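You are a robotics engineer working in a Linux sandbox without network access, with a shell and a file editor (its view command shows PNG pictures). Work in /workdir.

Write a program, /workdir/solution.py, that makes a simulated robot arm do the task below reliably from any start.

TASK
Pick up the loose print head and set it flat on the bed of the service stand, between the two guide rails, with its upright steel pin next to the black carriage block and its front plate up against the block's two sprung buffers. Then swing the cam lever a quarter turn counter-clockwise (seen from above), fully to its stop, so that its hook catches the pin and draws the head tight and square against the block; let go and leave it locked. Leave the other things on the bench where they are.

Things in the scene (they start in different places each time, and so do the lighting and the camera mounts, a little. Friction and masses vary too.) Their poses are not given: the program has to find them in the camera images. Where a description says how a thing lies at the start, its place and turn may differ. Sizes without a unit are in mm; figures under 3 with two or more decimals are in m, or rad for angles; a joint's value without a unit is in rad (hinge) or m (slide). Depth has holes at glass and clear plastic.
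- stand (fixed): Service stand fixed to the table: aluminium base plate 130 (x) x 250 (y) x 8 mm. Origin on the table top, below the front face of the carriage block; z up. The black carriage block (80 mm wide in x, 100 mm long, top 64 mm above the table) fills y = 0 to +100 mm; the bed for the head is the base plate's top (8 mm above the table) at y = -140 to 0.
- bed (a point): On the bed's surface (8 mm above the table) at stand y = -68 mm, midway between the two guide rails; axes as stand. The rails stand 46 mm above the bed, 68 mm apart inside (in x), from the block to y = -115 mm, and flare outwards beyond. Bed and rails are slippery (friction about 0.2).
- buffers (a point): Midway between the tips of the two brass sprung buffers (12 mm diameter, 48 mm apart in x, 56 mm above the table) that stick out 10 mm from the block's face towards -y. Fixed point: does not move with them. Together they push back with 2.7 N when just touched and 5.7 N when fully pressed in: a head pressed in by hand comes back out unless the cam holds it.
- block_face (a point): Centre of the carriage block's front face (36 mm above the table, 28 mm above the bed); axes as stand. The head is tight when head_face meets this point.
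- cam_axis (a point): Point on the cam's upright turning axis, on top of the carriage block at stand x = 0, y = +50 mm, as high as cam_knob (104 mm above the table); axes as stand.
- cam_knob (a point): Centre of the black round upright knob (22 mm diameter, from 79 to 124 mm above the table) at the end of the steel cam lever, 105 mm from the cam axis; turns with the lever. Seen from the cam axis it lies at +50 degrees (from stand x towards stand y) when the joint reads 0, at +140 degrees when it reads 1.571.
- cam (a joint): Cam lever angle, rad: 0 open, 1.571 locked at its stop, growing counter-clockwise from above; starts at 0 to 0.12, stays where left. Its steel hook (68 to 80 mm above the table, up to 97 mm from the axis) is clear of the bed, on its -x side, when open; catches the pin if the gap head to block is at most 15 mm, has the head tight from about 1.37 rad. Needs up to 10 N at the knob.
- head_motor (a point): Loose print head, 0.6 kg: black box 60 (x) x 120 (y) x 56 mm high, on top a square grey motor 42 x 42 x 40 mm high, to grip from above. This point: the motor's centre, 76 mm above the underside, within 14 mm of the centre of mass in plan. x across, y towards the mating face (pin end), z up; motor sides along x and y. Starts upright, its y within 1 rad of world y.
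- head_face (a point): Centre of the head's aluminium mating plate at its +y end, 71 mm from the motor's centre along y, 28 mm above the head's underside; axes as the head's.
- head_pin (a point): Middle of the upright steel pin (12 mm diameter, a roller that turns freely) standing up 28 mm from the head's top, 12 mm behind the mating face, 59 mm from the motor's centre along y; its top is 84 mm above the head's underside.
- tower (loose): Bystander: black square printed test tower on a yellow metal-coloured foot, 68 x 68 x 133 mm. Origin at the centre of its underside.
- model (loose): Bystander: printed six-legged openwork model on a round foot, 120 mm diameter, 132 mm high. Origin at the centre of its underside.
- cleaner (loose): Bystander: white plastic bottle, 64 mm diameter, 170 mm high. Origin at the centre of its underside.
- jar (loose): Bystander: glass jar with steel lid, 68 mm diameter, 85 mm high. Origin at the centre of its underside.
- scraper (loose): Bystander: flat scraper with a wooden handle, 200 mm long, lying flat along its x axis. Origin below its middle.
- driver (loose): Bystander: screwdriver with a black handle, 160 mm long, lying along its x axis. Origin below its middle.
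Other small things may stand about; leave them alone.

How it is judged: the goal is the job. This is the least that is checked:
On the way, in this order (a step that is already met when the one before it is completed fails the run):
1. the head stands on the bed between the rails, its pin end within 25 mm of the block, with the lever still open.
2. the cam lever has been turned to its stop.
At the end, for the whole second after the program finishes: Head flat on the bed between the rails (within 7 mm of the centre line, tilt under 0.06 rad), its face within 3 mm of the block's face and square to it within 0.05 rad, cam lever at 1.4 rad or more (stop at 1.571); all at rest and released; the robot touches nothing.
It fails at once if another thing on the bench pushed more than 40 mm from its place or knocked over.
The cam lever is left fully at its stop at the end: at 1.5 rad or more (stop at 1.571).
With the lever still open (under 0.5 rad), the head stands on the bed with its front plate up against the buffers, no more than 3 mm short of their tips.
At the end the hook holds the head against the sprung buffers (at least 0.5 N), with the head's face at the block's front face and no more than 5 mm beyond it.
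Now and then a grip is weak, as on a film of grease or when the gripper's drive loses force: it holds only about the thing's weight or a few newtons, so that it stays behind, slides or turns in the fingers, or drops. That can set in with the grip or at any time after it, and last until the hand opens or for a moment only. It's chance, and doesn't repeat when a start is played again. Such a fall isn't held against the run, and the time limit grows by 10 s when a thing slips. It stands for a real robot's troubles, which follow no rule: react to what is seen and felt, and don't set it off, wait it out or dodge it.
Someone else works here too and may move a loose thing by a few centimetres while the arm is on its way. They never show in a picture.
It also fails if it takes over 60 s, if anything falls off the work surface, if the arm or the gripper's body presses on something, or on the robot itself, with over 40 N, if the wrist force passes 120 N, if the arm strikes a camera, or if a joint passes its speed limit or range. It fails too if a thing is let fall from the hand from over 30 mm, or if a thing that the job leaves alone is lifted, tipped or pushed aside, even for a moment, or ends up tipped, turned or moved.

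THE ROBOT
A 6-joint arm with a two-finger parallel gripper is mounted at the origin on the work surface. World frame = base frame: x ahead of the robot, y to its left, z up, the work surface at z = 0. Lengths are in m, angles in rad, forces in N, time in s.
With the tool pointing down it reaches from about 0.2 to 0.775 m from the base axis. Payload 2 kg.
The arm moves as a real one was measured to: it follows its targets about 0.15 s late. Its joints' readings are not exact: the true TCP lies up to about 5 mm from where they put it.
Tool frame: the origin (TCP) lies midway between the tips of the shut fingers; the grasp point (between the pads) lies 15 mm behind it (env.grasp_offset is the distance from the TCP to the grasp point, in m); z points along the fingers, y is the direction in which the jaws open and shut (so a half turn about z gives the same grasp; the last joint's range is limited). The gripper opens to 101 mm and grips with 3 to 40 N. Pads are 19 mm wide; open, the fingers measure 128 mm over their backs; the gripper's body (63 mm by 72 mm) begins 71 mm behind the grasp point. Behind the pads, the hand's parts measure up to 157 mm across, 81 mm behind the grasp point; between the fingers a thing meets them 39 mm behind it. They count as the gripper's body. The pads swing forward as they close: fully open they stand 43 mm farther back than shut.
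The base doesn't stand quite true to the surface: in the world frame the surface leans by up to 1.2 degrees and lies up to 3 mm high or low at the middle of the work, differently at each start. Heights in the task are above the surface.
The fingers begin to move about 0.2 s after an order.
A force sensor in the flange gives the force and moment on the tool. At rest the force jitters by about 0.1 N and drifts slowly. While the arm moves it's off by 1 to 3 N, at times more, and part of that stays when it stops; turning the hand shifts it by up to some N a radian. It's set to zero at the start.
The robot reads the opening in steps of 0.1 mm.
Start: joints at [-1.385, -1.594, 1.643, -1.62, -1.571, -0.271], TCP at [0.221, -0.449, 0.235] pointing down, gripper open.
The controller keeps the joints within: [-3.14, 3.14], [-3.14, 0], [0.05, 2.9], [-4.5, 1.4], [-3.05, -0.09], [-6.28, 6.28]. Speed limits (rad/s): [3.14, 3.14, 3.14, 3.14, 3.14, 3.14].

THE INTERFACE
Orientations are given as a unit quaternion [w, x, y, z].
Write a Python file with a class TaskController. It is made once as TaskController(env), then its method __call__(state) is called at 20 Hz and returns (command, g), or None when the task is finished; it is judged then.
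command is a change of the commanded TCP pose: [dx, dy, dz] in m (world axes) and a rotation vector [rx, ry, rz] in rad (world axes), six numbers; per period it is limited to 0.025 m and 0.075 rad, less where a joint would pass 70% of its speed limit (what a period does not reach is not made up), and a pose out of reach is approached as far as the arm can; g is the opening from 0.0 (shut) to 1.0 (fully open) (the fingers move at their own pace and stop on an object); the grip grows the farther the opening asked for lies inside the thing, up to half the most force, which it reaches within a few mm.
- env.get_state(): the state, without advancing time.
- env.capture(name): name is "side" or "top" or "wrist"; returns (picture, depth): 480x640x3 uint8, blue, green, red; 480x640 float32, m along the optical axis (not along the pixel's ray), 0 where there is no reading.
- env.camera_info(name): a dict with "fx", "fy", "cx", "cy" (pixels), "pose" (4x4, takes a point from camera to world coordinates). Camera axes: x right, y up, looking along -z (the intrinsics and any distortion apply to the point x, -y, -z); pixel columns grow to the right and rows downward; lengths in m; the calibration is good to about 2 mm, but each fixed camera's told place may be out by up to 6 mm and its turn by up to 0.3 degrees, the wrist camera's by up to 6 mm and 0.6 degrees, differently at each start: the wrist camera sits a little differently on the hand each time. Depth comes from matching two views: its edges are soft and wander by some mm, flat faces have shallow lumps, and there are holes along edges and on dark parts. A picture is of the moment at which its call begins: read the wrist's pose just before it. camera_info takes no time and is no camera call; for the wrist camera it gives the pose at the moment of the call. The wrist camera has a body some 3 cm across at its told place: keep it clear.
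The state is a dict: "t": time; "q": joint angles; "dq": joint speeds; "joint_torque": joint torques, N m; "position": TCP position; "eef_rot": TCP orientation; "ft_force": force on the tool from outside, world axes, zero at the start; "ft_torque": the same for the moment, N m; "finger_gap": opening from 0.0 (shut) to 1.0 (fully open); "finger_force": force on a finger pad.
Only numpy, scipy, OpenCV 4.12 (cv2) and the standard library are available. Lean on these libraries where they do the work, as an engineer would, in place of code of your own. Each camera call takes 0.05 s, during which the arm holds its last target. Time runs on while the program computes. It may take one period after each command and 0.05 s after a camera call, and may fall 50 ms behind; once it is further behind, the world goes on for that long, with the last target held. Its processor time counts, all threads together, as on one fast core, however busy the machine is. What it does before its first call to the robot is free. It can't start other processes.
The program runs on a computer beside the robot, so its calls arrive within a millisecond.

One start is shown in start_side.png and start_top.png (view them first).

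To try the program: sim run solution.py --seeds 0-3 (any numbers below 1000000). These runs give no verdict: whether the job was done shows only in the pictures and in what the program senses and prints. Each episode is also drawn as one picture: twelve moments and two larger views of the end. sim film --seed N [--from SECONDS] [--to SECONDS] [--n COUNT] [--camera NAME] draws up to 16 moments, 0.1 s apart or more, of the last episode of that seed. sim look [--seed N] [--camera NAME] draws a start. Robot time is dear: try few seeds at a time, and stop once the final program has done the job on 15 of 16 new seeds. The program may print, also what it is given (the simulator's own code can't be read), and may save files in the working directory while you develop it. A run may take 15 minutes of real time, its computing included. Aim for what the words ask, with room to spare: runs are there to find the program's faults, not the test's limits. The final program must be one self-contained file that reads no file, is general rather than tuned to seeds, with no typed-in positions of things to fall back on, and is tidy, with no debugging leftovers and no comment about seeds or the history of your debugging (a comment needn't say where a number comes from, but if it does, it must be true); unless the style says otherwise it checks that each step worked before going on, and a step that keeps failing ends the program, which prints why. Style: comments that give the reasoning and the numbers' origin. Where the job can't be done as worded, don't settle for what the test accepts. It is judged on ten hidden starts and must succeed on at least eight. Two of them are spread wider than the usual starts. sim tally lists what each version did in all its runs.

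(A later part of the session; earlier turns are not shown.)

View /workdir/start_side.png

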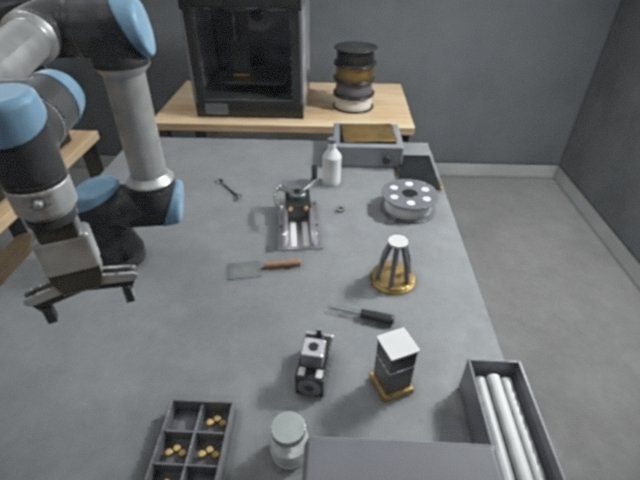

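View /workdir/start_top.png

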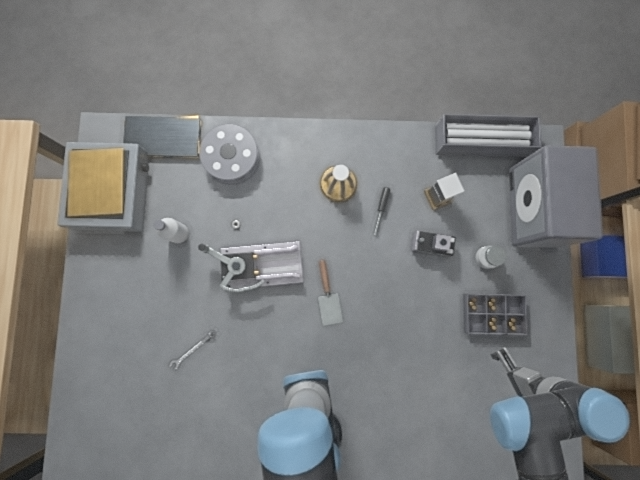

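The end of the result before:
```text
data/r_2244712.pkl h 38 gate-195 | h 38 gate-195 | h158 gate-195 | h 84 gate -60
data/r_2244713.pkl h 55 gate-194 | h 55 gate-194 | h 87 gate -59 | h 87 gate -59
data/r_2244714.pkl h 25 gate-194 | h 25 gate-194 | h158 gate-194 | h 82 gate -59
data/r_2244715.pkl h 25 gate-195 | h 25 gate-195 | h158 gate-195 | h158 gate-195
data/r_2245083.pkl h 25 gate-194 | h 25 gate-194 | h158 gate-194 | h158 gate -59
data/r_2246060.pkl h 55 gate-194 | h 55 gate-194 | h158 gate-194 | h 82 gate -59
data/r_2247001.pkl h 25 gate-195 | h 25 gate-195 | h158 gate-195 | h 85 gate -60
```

```bash
cd /workdir; sim run solution.py --seeds 200-207
```

```text
seed 200: ran (37.6 s, 1.9 s of it while the program computed)
  peaks (forces smoothed over 0.04 s; joint_speed as a share of its limit): {'wrist_N': 19.93, 'joint_speed': 0.37}
  printed:
     12.4 s  carrying the head up to 39 mm high
     25.5 s  gap 10.4 mm, off centre -0.4 mm, lift 0.2 mm, turn -0.002, tilt 0.007, cam 0.068
     33.4 s  the lever's stop was felt
     36.1 s  gap 0.4 mm, off centre 3.8 mm, lift 0.2 mm, turn -0.007, tilt 0.007, cam 1.571
     36.1 s  done: the head is tight and the lever at its stop
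seed 201: ran (35.97 s, 2.12 s of it while the program computed)
  peaks (forces smoothed over 0.04 s; joint_speed as a share of its limit): {'wrist_N': 18.99, 'joint_speed': 0.47}
  printed:
     12.8 s  carrying the head up to 25 mm high
     23.8 s  gap 10.3 mm, off centre -0.1 mm, lift 0.2 mm, turn -0.000, tilt 0.003, cam 0.083
     31.7 s  the lever's stop was felt
     34.4 s  gap 0.3 mm, off centre 3.5 mm, lift 0.1 mm, turn 0.002, tilt 0.001, cam 1.569
     34.4 s  done: the head is tight and the lever at its stop
seed 202: ran (49.63 s, 2.12 s of it while the program computed)
  peaks (forces smoothed over 0.04 s; joint_speed as a share of its limit): {'wrist_N': 16.72, 'joint_speed': 0.36}
  printed:
     13.7 s  again: the head did not come up with the hand
     20.8 s  again: the head did not come up with the hand
     26.4 s  carrying the head up to 25 mm high
     37.5 s  gap 10.2 mm, off centre -0.0 mm, lift 0.3 mm, turn 0.001, tilt 0.010, cam 0.058
     45.4 s  the lever's stop was felt
     48.1 s  gap 0.4 mm, off centre 4.0 mm, lift 0.1 mm, turn -0.002, tilt 0.005, cam 1.566
     48.1 s  done: the head is tight and the lever at its stop
seed 203: ran (37.54 s, 1.99 s of it while the program computed)
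  peaks (forces smoothed over 0.04 s; joint_speed as a share of its limit): {'wrist_N': 19.22, 'joint_speed': 0.48}; upsets: ['head was moved 23 mm at 8.8 s']
  printed:
     13.5 s  carrying the head up to 25 mm high
     25.2 s  gap 10.0 mm, off centre -0.5 mm, lift 0.2 mm, turn -0.005, tilt 0.006, cam 0.037
     33.4 s  the lever's stop was felt
     36.1 s  gap 0.1 mm, off centre 4.5 mm, lift 0.1 mm, turn -0.005, tilt 0.007, cam 1.565
     36.1 s  done: the head is tight and the lever at its stop
seed 204: ran (35.46 s, 2.06 s of it while the program computed)
  peaks (forces smoothed over 0.04 s; joint_speed as a share of its limit): {'wrist_N': 19.28, 'joint_speed': 0.38}
  printed:
     12.5 s  carrying the head up to 25 mm high
     23.2 s  gap 9.9 mm, off centre 0.3 mm, lift 0.1 mm, turn -0.001, tilt 0.004, cam 0.039
     31.3 s  the lever's stop was felt
     34.0 s  gap 0.2 mm, off centre 4.0 mm, lift 0.1 mm, turn -0.008, tilt 0.010, cam 1.574
     34.0 s  done: the head is tight and the lever at its stop
seed 205: ran (36.63 s, 2.52 s of it while the program computed)
  peaks (forces smoothed over 0.04 s; joint_speed as a share of its limit): {'wrist_N': 18.4, 'joint_speed': 0.37}; upsets: ['head was moved 21 mm at 8.1 s']
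  printed:
     12.9 s  carrying the head up to 52 mm high
     24.3 s  gap 10.1 mm, off centre 0.3 mm, lift 0.1 mm, turn 0.000, tilt 0.006, cam 0.052
     32.4 s  the lever's stop was felt
     35.1 s  gap 0.6 mm, off centre 4.1 mm, lift 0.2 mm, turn 0.001, tilt 0.008, cam 1.570
     35.1 s  done: the head is tight and the lever at its stop
seed 206: ran (36.78 s, 2.43 s of it while the program computed)
  peaks (forces smoothed over 0.04 s; joint_speed as a share of its limit): {'wrist_N': 19.13, 'joint_speed': 0.42}; upsets: ['head was moved 22 mm at 9.4 s']
  printed:
     13.8 s  carrying the head up to 25 mm high
     24.8 s  gap 9.8 mm, off centre 0.4 mm, lift 0.2 mm, turn 0.004, tilt 0.004, cam 0.106
     32.6 s  the lever's stop was felt
     35.3 s  gap 0.1 mm, off centre 3.9 mm, lift 0.1 mm, turn -0.002, tilt 0.007, cam 1.570
     35.3 s  done: the head is tight and the lever at its stop
seed 207: ran (36.48 s, 1.97 s of it while the program computed)
  peaks (forces smoothed over 0.04 s; joint_speed as a share of its limit): {'wrist_N': 21.25, 'joint_speed': 0.56}; upsets: ['head was moved 16 mm at 2.8 s']
  printed:
     12.6 s  carrying the head up to 25 mm high
     24.4 s  gap 10.5 mm, off centre -1.2 mm, lift 0.2 mm, turn -0.008, tilt 0.007, cam 0.113
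     32.3 s  the lever's stop was felt
     35.0 s  gap 0.6 mm, off centre 4.2 mm, lift 0.1 mm, turn 0.004, tilt 0.007, cam 1.569
     35.0 s  done: the head is tight and the lever at its stop
seed 200 drawn, picture: /workdir/pics/film_33_200.png
seed 201 drawn, picture: /workdir/pics/film_33_201.png
seed 202 drawn, picture: /workdir/pics/film_33_202.png
seed 203 drawn, picture: /workdir/pics/film_33_203.png
seed 204 drawn, picture: /workdir/pics/film_33_204.png
seed 205 drawn, picture: /workdir/pics/film_33_205.png
seed 206 drawn, picture: /workdir/pics/film_33_206.png
seed 207 drawn, picture: /workdir/pics/film_33_207.png
8 run
```

```bash
cd /workdir; sim film --seed 202 --from 11.2 --to 12.6 --n 4 --camera wrist; sim film --seed 202 --from 18.3 --to 19.7 --n 4 --camera wrist;  sim film --seed 202 --from 25.2 --to 26.4 --n 4 --camera wrist; python3 -c "
import cv2,glob,os,numpy as np
f=sorted(glob.glob('pics/part_*_202.png'),key=os.path.getmtime);cv2.imwrite('m.png',cv2.resize(np.vstack([cv2.imread(x) for x in f]),None,fx=1.5,fy=1.5))"
```

View /workdir/m.png

```text
picture: /workdir/pics/part_2_202.png
picture: /workdir/pics/part_3_202.png
picture: /workdir/pics/part_4_202.png
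```

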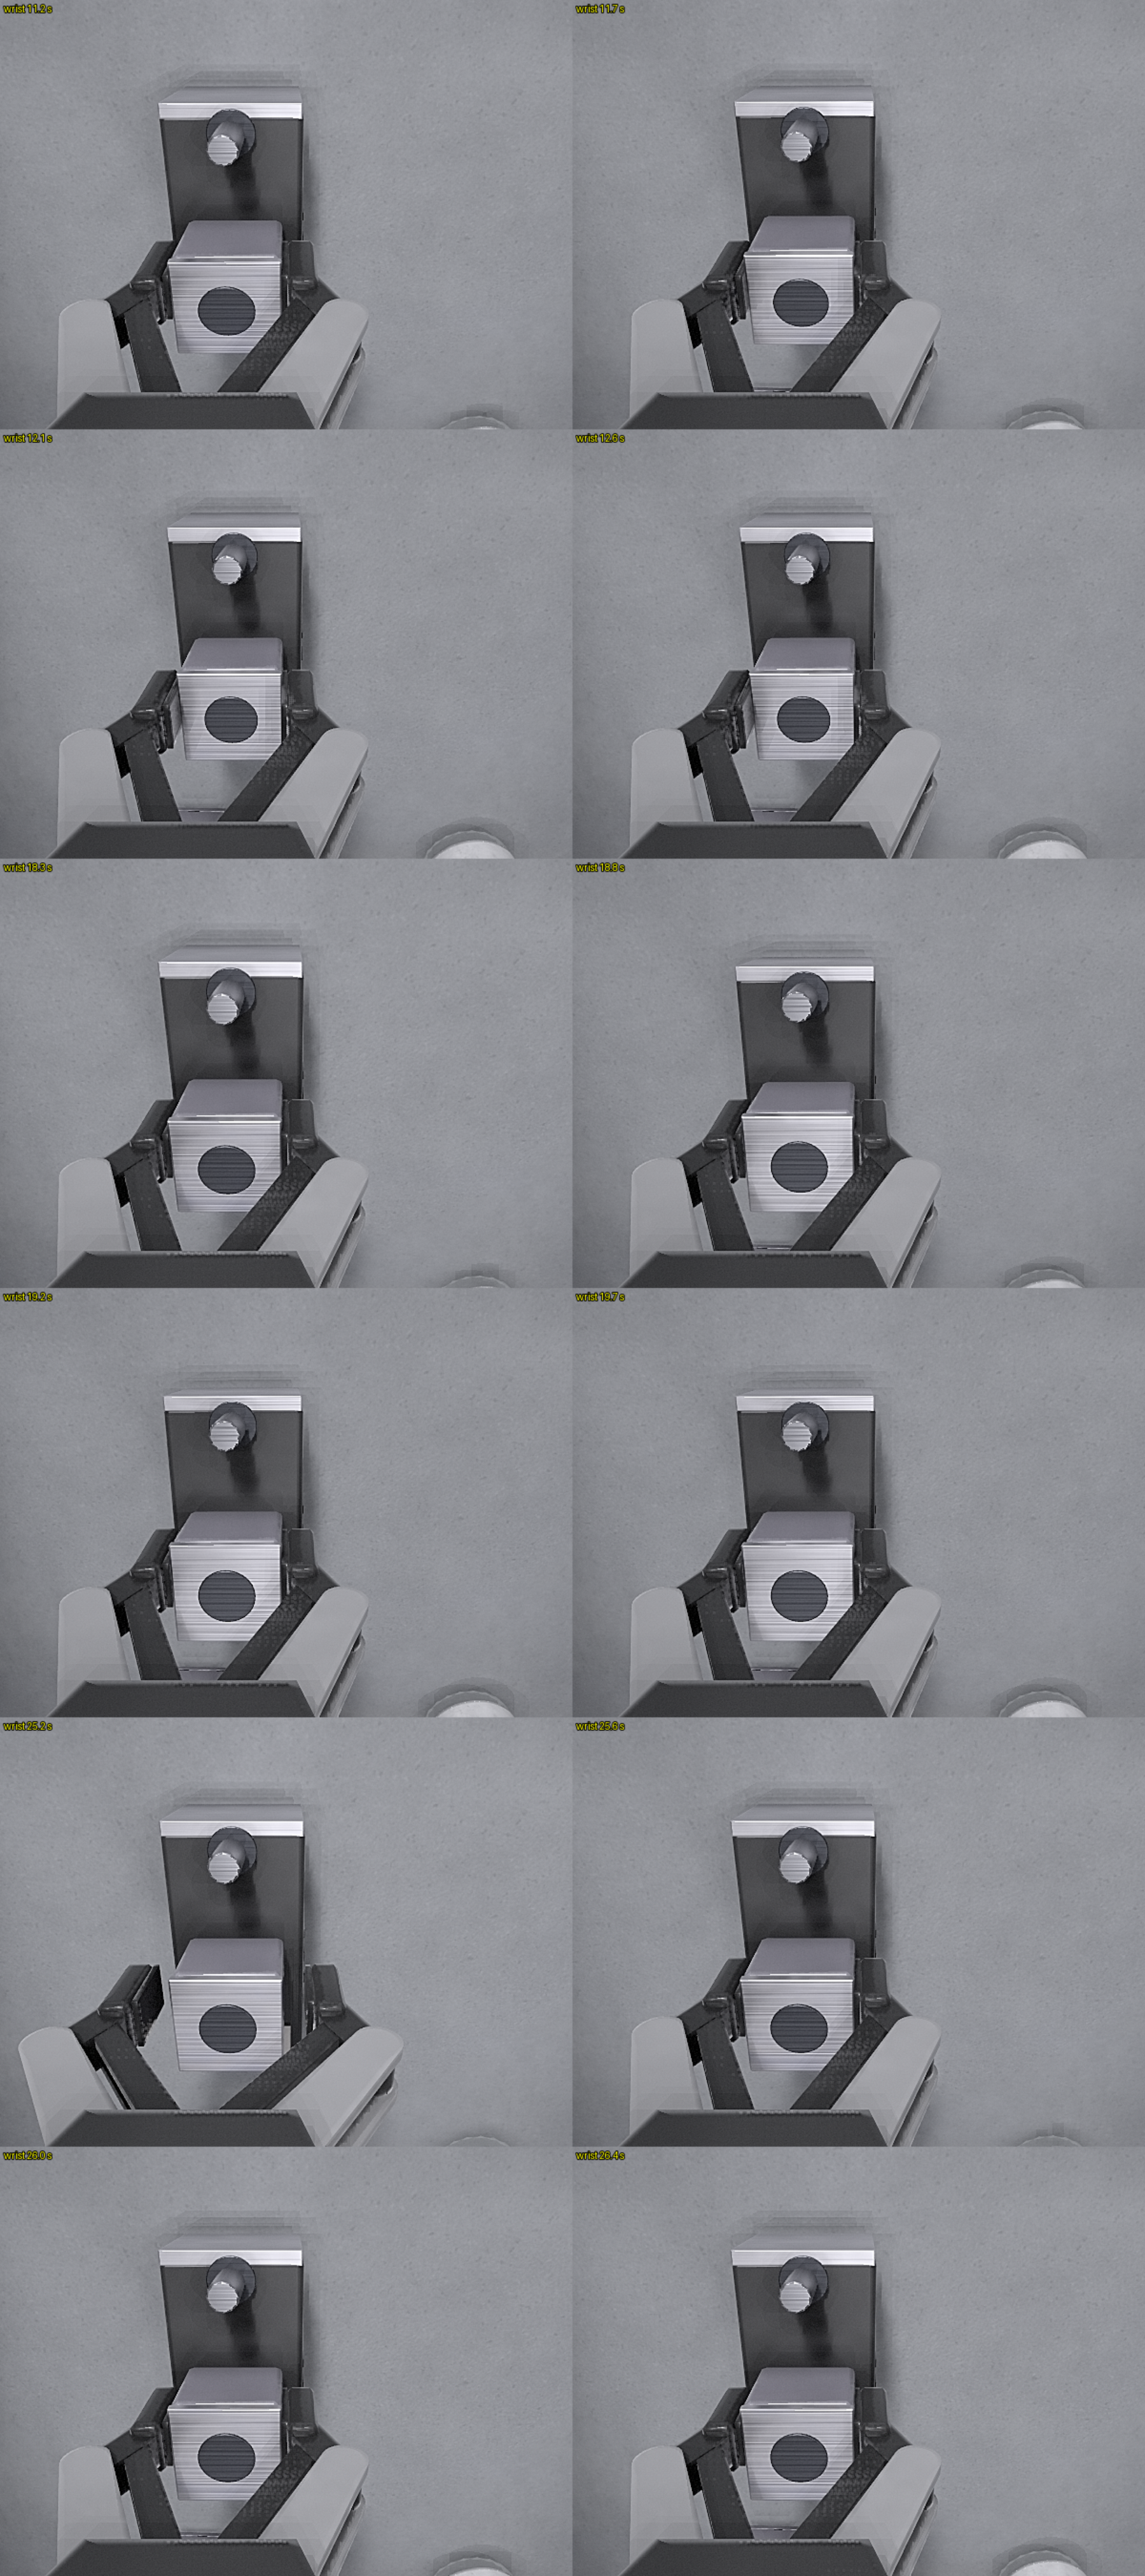

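```bash
cd /workdir; sim run solution.py --seeds 208-215
```

```text
seed 208: ran (37.58 s, 2.13 s of it while the program computed)
  peaks (forces smoothed over 0.04 s; joint_speed as a share of its limit): {'wrist_N': 18.8, 'joint_speed': 0.37}
  printed:
     13.4 s  carrying the head up to 52 mm high
     25.5 s  gap 10.4 mm, off centre -0.0 mm, lift 0.3 mm, turn -0.001, tilt 0.007, cam 0.113
     33.4 s  the lever's stop was felt
     36.1 s  gap 0.6 mm, off centre 4.0 mm, lift 0.2 mm, turn -0.001, tilt 0.008, cam 1.567
     36.1 s  done: the head is tight and the lever at its stop
seed 209: ran (36.28 s, 2.33 s of it while the program computed)
  peaks (forces smoothed over 0.04 s; joint_speed as a share of its limit): {'wrist_N': 18.33, 'joint_speed': 0.39}
  printed:
     13.2 s  carrying the head up to 25 mm high
     24.3 s  gap 9.6 mm, off centre -0.3 mm, lift 0.0 mm, turn -0.006, tilt 0.006, cam 0.103
     32.1 s  the lever's stop was felt
     34.8 s  gap -0.1 mm, off centre 3.7 mm, lift -0.0 mm, turn -0.011, tilt 0.006, cam 1.567
     34.8 s  done: the head is tight and the lever at its stop
seed 210: ran (36.37 s, 1.92 s of it while the program computed)
  peaks (forces smoothed over 0.04 s; joint_speed as a share of its limit): {'wrist_N': 17.67, 'joint_speed': 0.38}; upsets: ['head was moved 23 mm at 8.1 s']
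  printed:
     12.7 s  carrying the head up to 41 mm high
     23.9 s  gap 10.0 mm, off centre -0.3 mm, lift 0.2 mm, turn 0.003, tilt 0.005, cam 0.004
     32.1 s  the lever's stop was felt
     34.8 s  gap 0.4 mm, off centre 3.7 mm, lift 0.1 mm, turn -0.001, tilt 0.004, cam 1.570
     34.8 s  done: the head is tight and the lever at its stop
seed 211: ran (37.85 s, 2.15 s of it while the program computed)
  peaks (forces smoothed over 0.04 s; joint_speed as a share of its limit): {'wrist_N': 18.81, 'joint_speed': 0.35}; upsets: ['head was moved 22 mm at 8.3 s']
  printed:
     13.1 s  carrying the head up to 56 mm high
     25.6 s  gap 9.9 mm, off centre 0.7 mm, lift 0.1 mm, turn 0.009, tilt 0.005, cam 0.069
     33.7 s  the lever's stop was felt
     36.4 s  gap 0.1 mm, off centre 3.6 mm, lift 0.1 mm, turn 0.009, tilt 0.002, cam 1.568
     36.4 s  done: the head is tight and the lever at its stop
seed 212: ran (35.65 s, 1.9 s of it while the program computed)
  peaks (forces smoothed over 0.04 s; joint_speed as a share of its limit): {'wrist_N': 20.09, 'joint_speed': 0.39}
  printed:
     12.9 s  carrying the head up to 25 mm high
     23.6 s  gap 9.6 mm, off centre 0.1 mm, lift 0.1 mm, turn -0.007, tilt 0.002, cam 0.021
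     31.6 s  the lever's stop was felt
     34.2 s  gap -0.0 mm, off centre 4.2 mm, lift 0.1 mm, turn 0.007, tilt 0.004, cam 1.567
     34.2 s  done: the head is tight and the lever at its stop
seed 213: ran (35.45 s, 1.55 s of it while the program computed)
  peaks (forces smoothed over 0.04 s; joint_speed as a share of its limit): {'wrist_N': 16.85, 'joint_speed': 0.36}
  printed:
     12.1 s  carrying the head up to 50 mm high
     23.1 s  gap 9.8 mm, off centre -0.1 mm, lift 0.0 mm, turn 0.002, tilt 0.001, cam 0.045
     31.3 s  the lever's stop was felt
     34.0 s  gap 0.2 mm, off centre 4.0 mm, lift 0.1 mm, turn 0.011, tilt 0.003, cam 1.573
     34.0 s  done: the head is tight and the lever at its stop
seed 214: ran (36.52 s, 1.37 s of it while the program computed)
  peaks (forces smoothed over 0.04 s; joint_speed as a share of its limit): {'wrist_N': 17.42, 'joint_speed': 0.39}; upsets: ['head was moved 24 mm at 7.2 s']
  printed:
     12.1 s  carrying the head up to 57 mm high
     24.2 s  gap 10.2 mm, off centre -0.1 mm, lift 0.2 mm, turn -0.008, tilt 0.006, cam 0.053
     32.2 s  the lever's stop was felt
     35.0 s  gap 0.2 mm, off centre 3.8 mm, lift 0.0 mm, turn 0.006, tilt 0.004, cam 1.569
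     35.0 s  done: the head is tight and the lever at its stop
seed 215: ran (38.09 s, 2.24 s of it while the program computed)
  peaks (forces smoothed over 0.04 s; joint_speed as a share of its limit): {'wrist_N': 17.92, 'joint_speed': 0.36}; upsets: ['head was moved 25 mm at 2.9 s']
  printed:
     13.3 s  carrying the head up to 53 mm high
     26.1 s  gap 10.4 mm, off centre -0.6 mm, lift 0.1 mm, turn -0.009, tilt 0.005, cam 0.061
     33.9 s  the lever's stop was felt
     36.6 s  gap 0.3 mm, off centre 3.7 mm, lift 0.0 mm, turn -0.001, tilt 0.005, cam 1.568
     36.6 s  done: the head is tight and the lever at its stop
seed 208 drawn, picture: /workdir/pics/film_41_208.png
seed 209 drawn, picture: /workdir/pics/film_41_209.png
seed 210 drawn, picture: /workdir/pics/film_41_210.png
seed 211 drawn, picture: /workdir/pics/film_41_211.png
seed 212 drawn, picture: /workdir/pics/film_41_212.png
seed 213 drawn, picture: /workdir/pics/film_41_213.png
seed 214 drawn, picture: /workdir/pics/film_41_214.png
seed 215 drawn, picture: /workdir/pics/film_41_215.png
8 run
```

```bash
cd /workdir; python3 -c "
import cv2,glob,numpy as np
f=[glob.glob('pics/film_*_%d.png'%s)[0] for s in range(200,216)]
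o=[]
for x in f:
    i=cv2.imread(x);o.append(np.hstack([cv2.resize(i[:225,:300],(300,225)),cv2.resize(i[450:675,900:],(300,225)),cv2.resize(i[675:,:600],(300,225))]))
cv2.imwrite('m.png',np.vstack([np.hstack(o[k:k+2]) for k in range(0,16,2)]))"; sim tally; grep -n -i -E "seed|debug|pickle|open\(" solution.py; wc -l solution.py
```

View /workdir/m.png

```text
version 1, probe.py: 1 runs, on seeds 0; peak wrist force 0 N, highest fall 0 mm, largest shift of a thing to be left alone 0 mm
version 2, probe.py: 2 runs, on seeds 0-1; peak wrist force 1 N, highest fall 0 mm, largest shift of a thing to be left alone 0 mm
version 3, dev.py: 1 runs, on seeds 0; peak wrist force 21 N, highest fall 0 mm, largest shift of a thing to be left alone 0 mm
version 4, dev.py: 4 runs, on seeds 1-4; peak wrist force 20 N, highest fall 0 mm, largest shift of a thing to be left alone 0 mm
version 5, dev.py: 2 runs, on seeds 3-4; peak wrist force 1 N, highest fall 0 mm, largest shift of a thing to be left alone 0 mm
version 6, dev.py: 1 runs, on seeds 4; peak wrist force 10 N, highest fall 0 mm, largest shift of a thing to be left alone 0 mm
version 7, dev.py: 1 runs, on seeds 4; peak wrist force 26 N, highest fall 0 mm, largest shift of a thing to be left alone 0 mm
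version 8, dev.py: 5 runs, on seeds 3-7; peak wrist force 21 N, highest fall 0 mm, largest shift of a thing to be left alone 0 mm
version 9, d1.py: 1 runs, on seeds 8; peak wrist force 17 N, highest fall 7 mm, largest shift of a thing to be left alone 0 mm
version 10, d2.py: 1 runs, on seeds 9; peak wrist force 18 N, highest fall 0 mm, largest shift of a thing to be left alone 0 mm
version 11, solution.py: 6 runs, on seeds 100-105; peak wrist force 20 N, highest fall 0 mm, largest shift of a thing to be left alone 0 mm
version 12, solution.py as it stands: 16 runs, on seeds 200-215; peak wrist force 21 N, highest fall 0 mm, largest shift of a thing to be left alone 0 mm
956 solution.py
```

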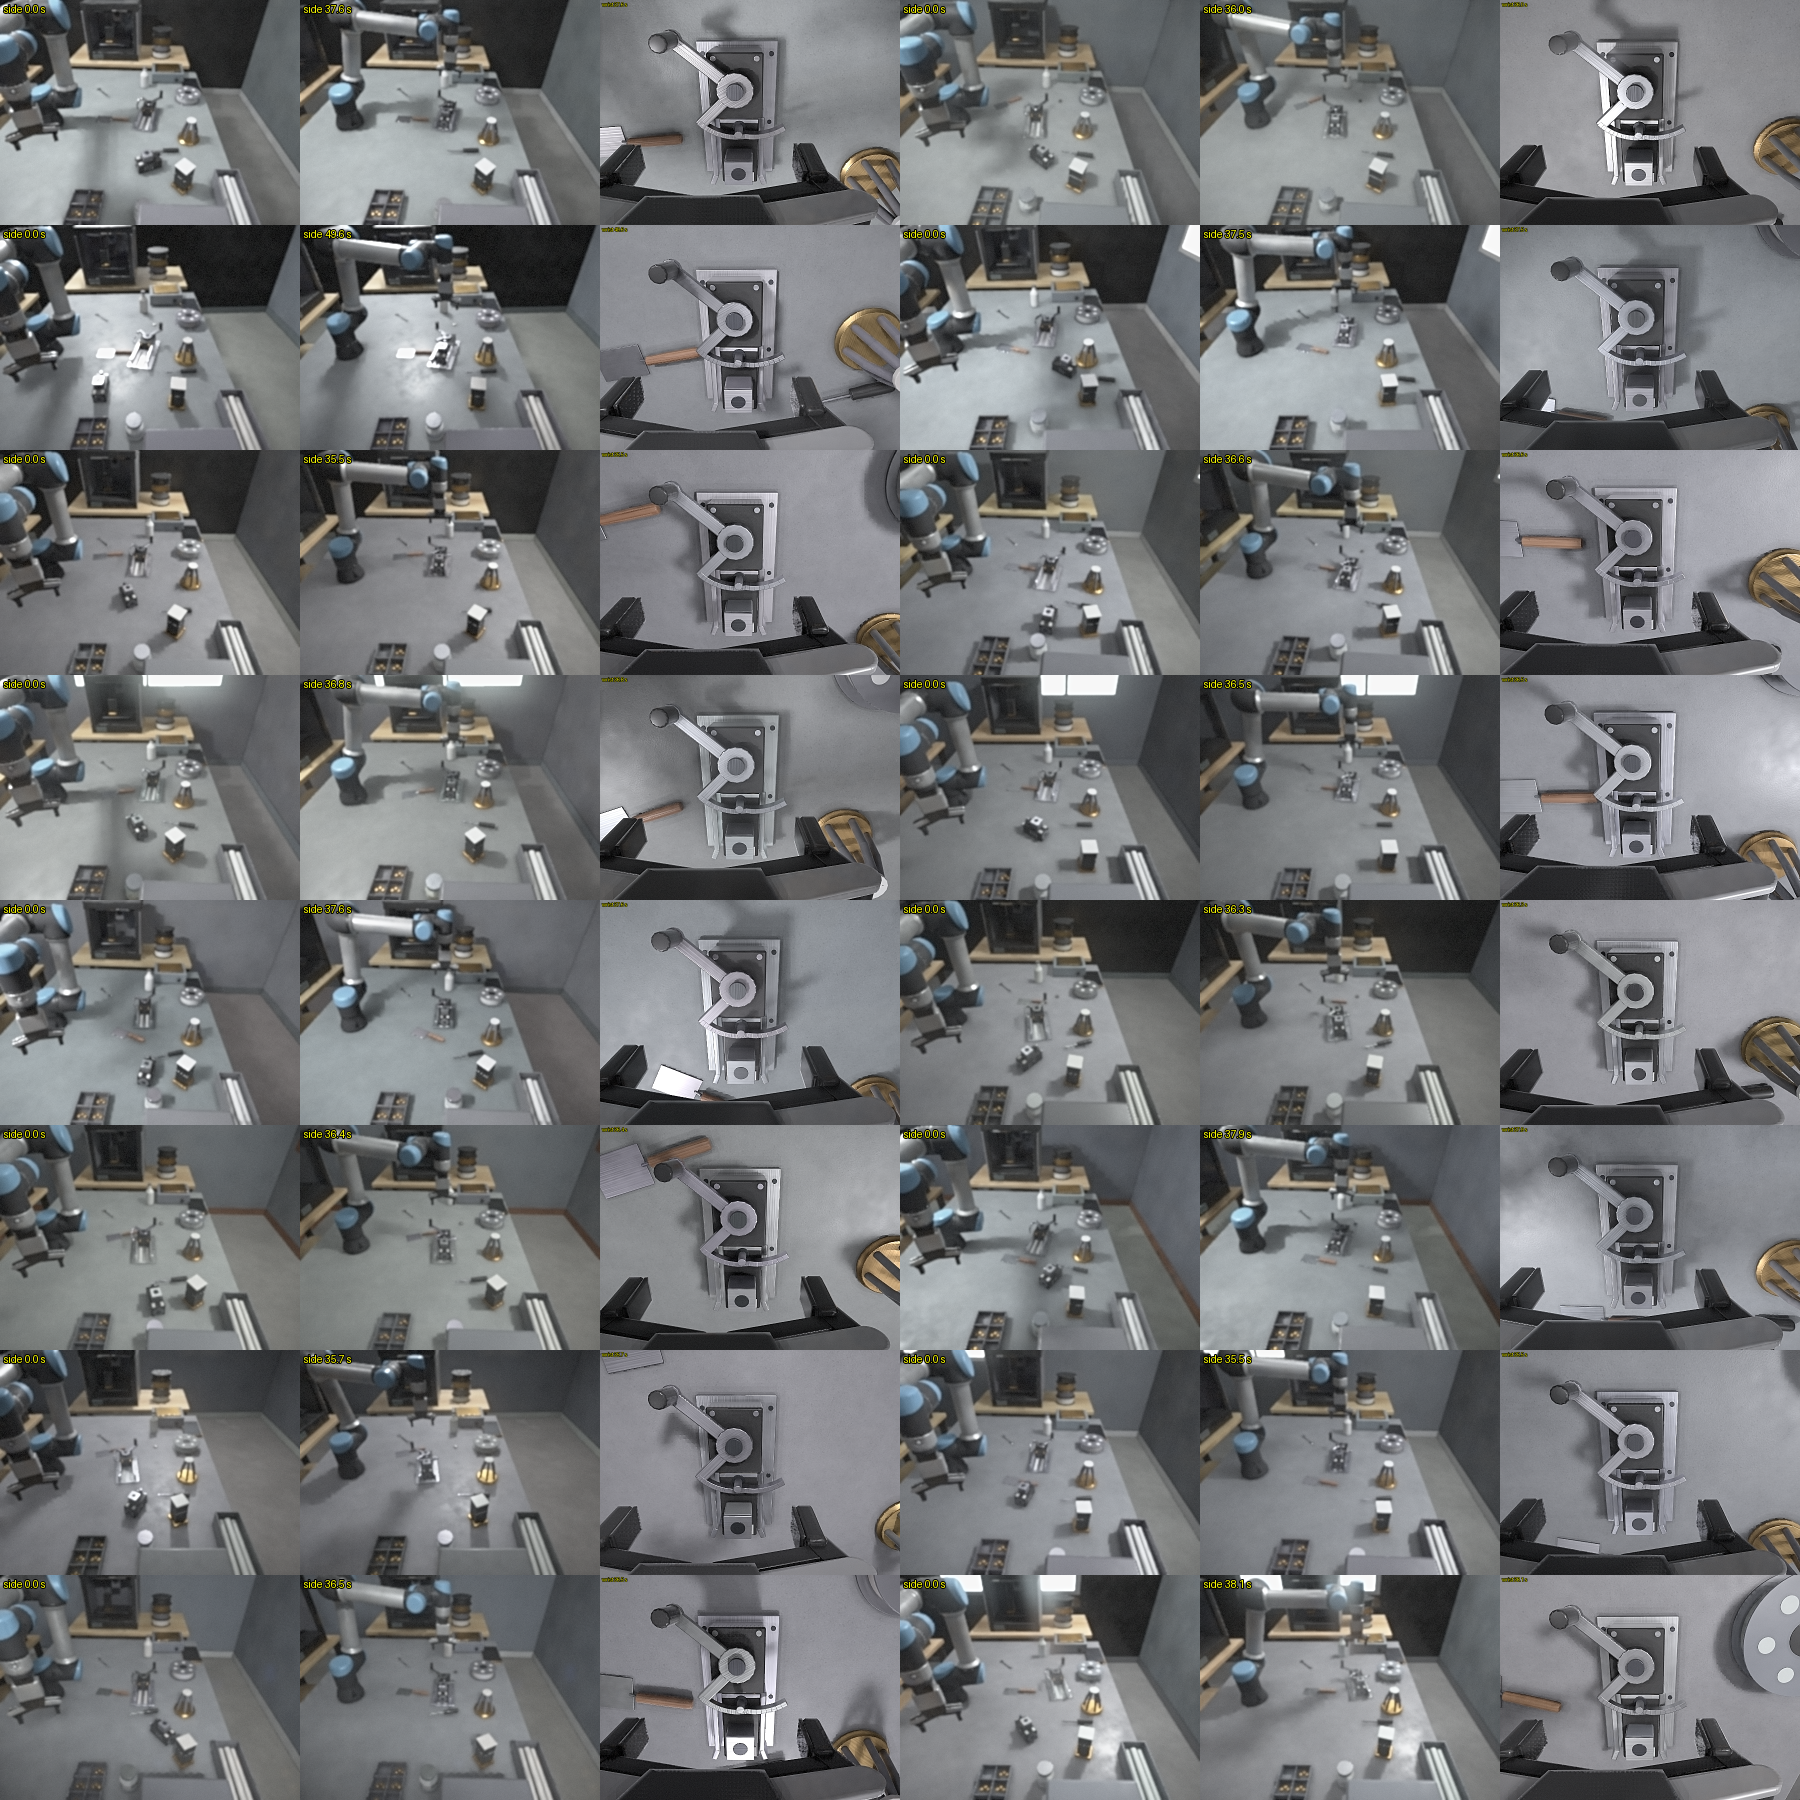

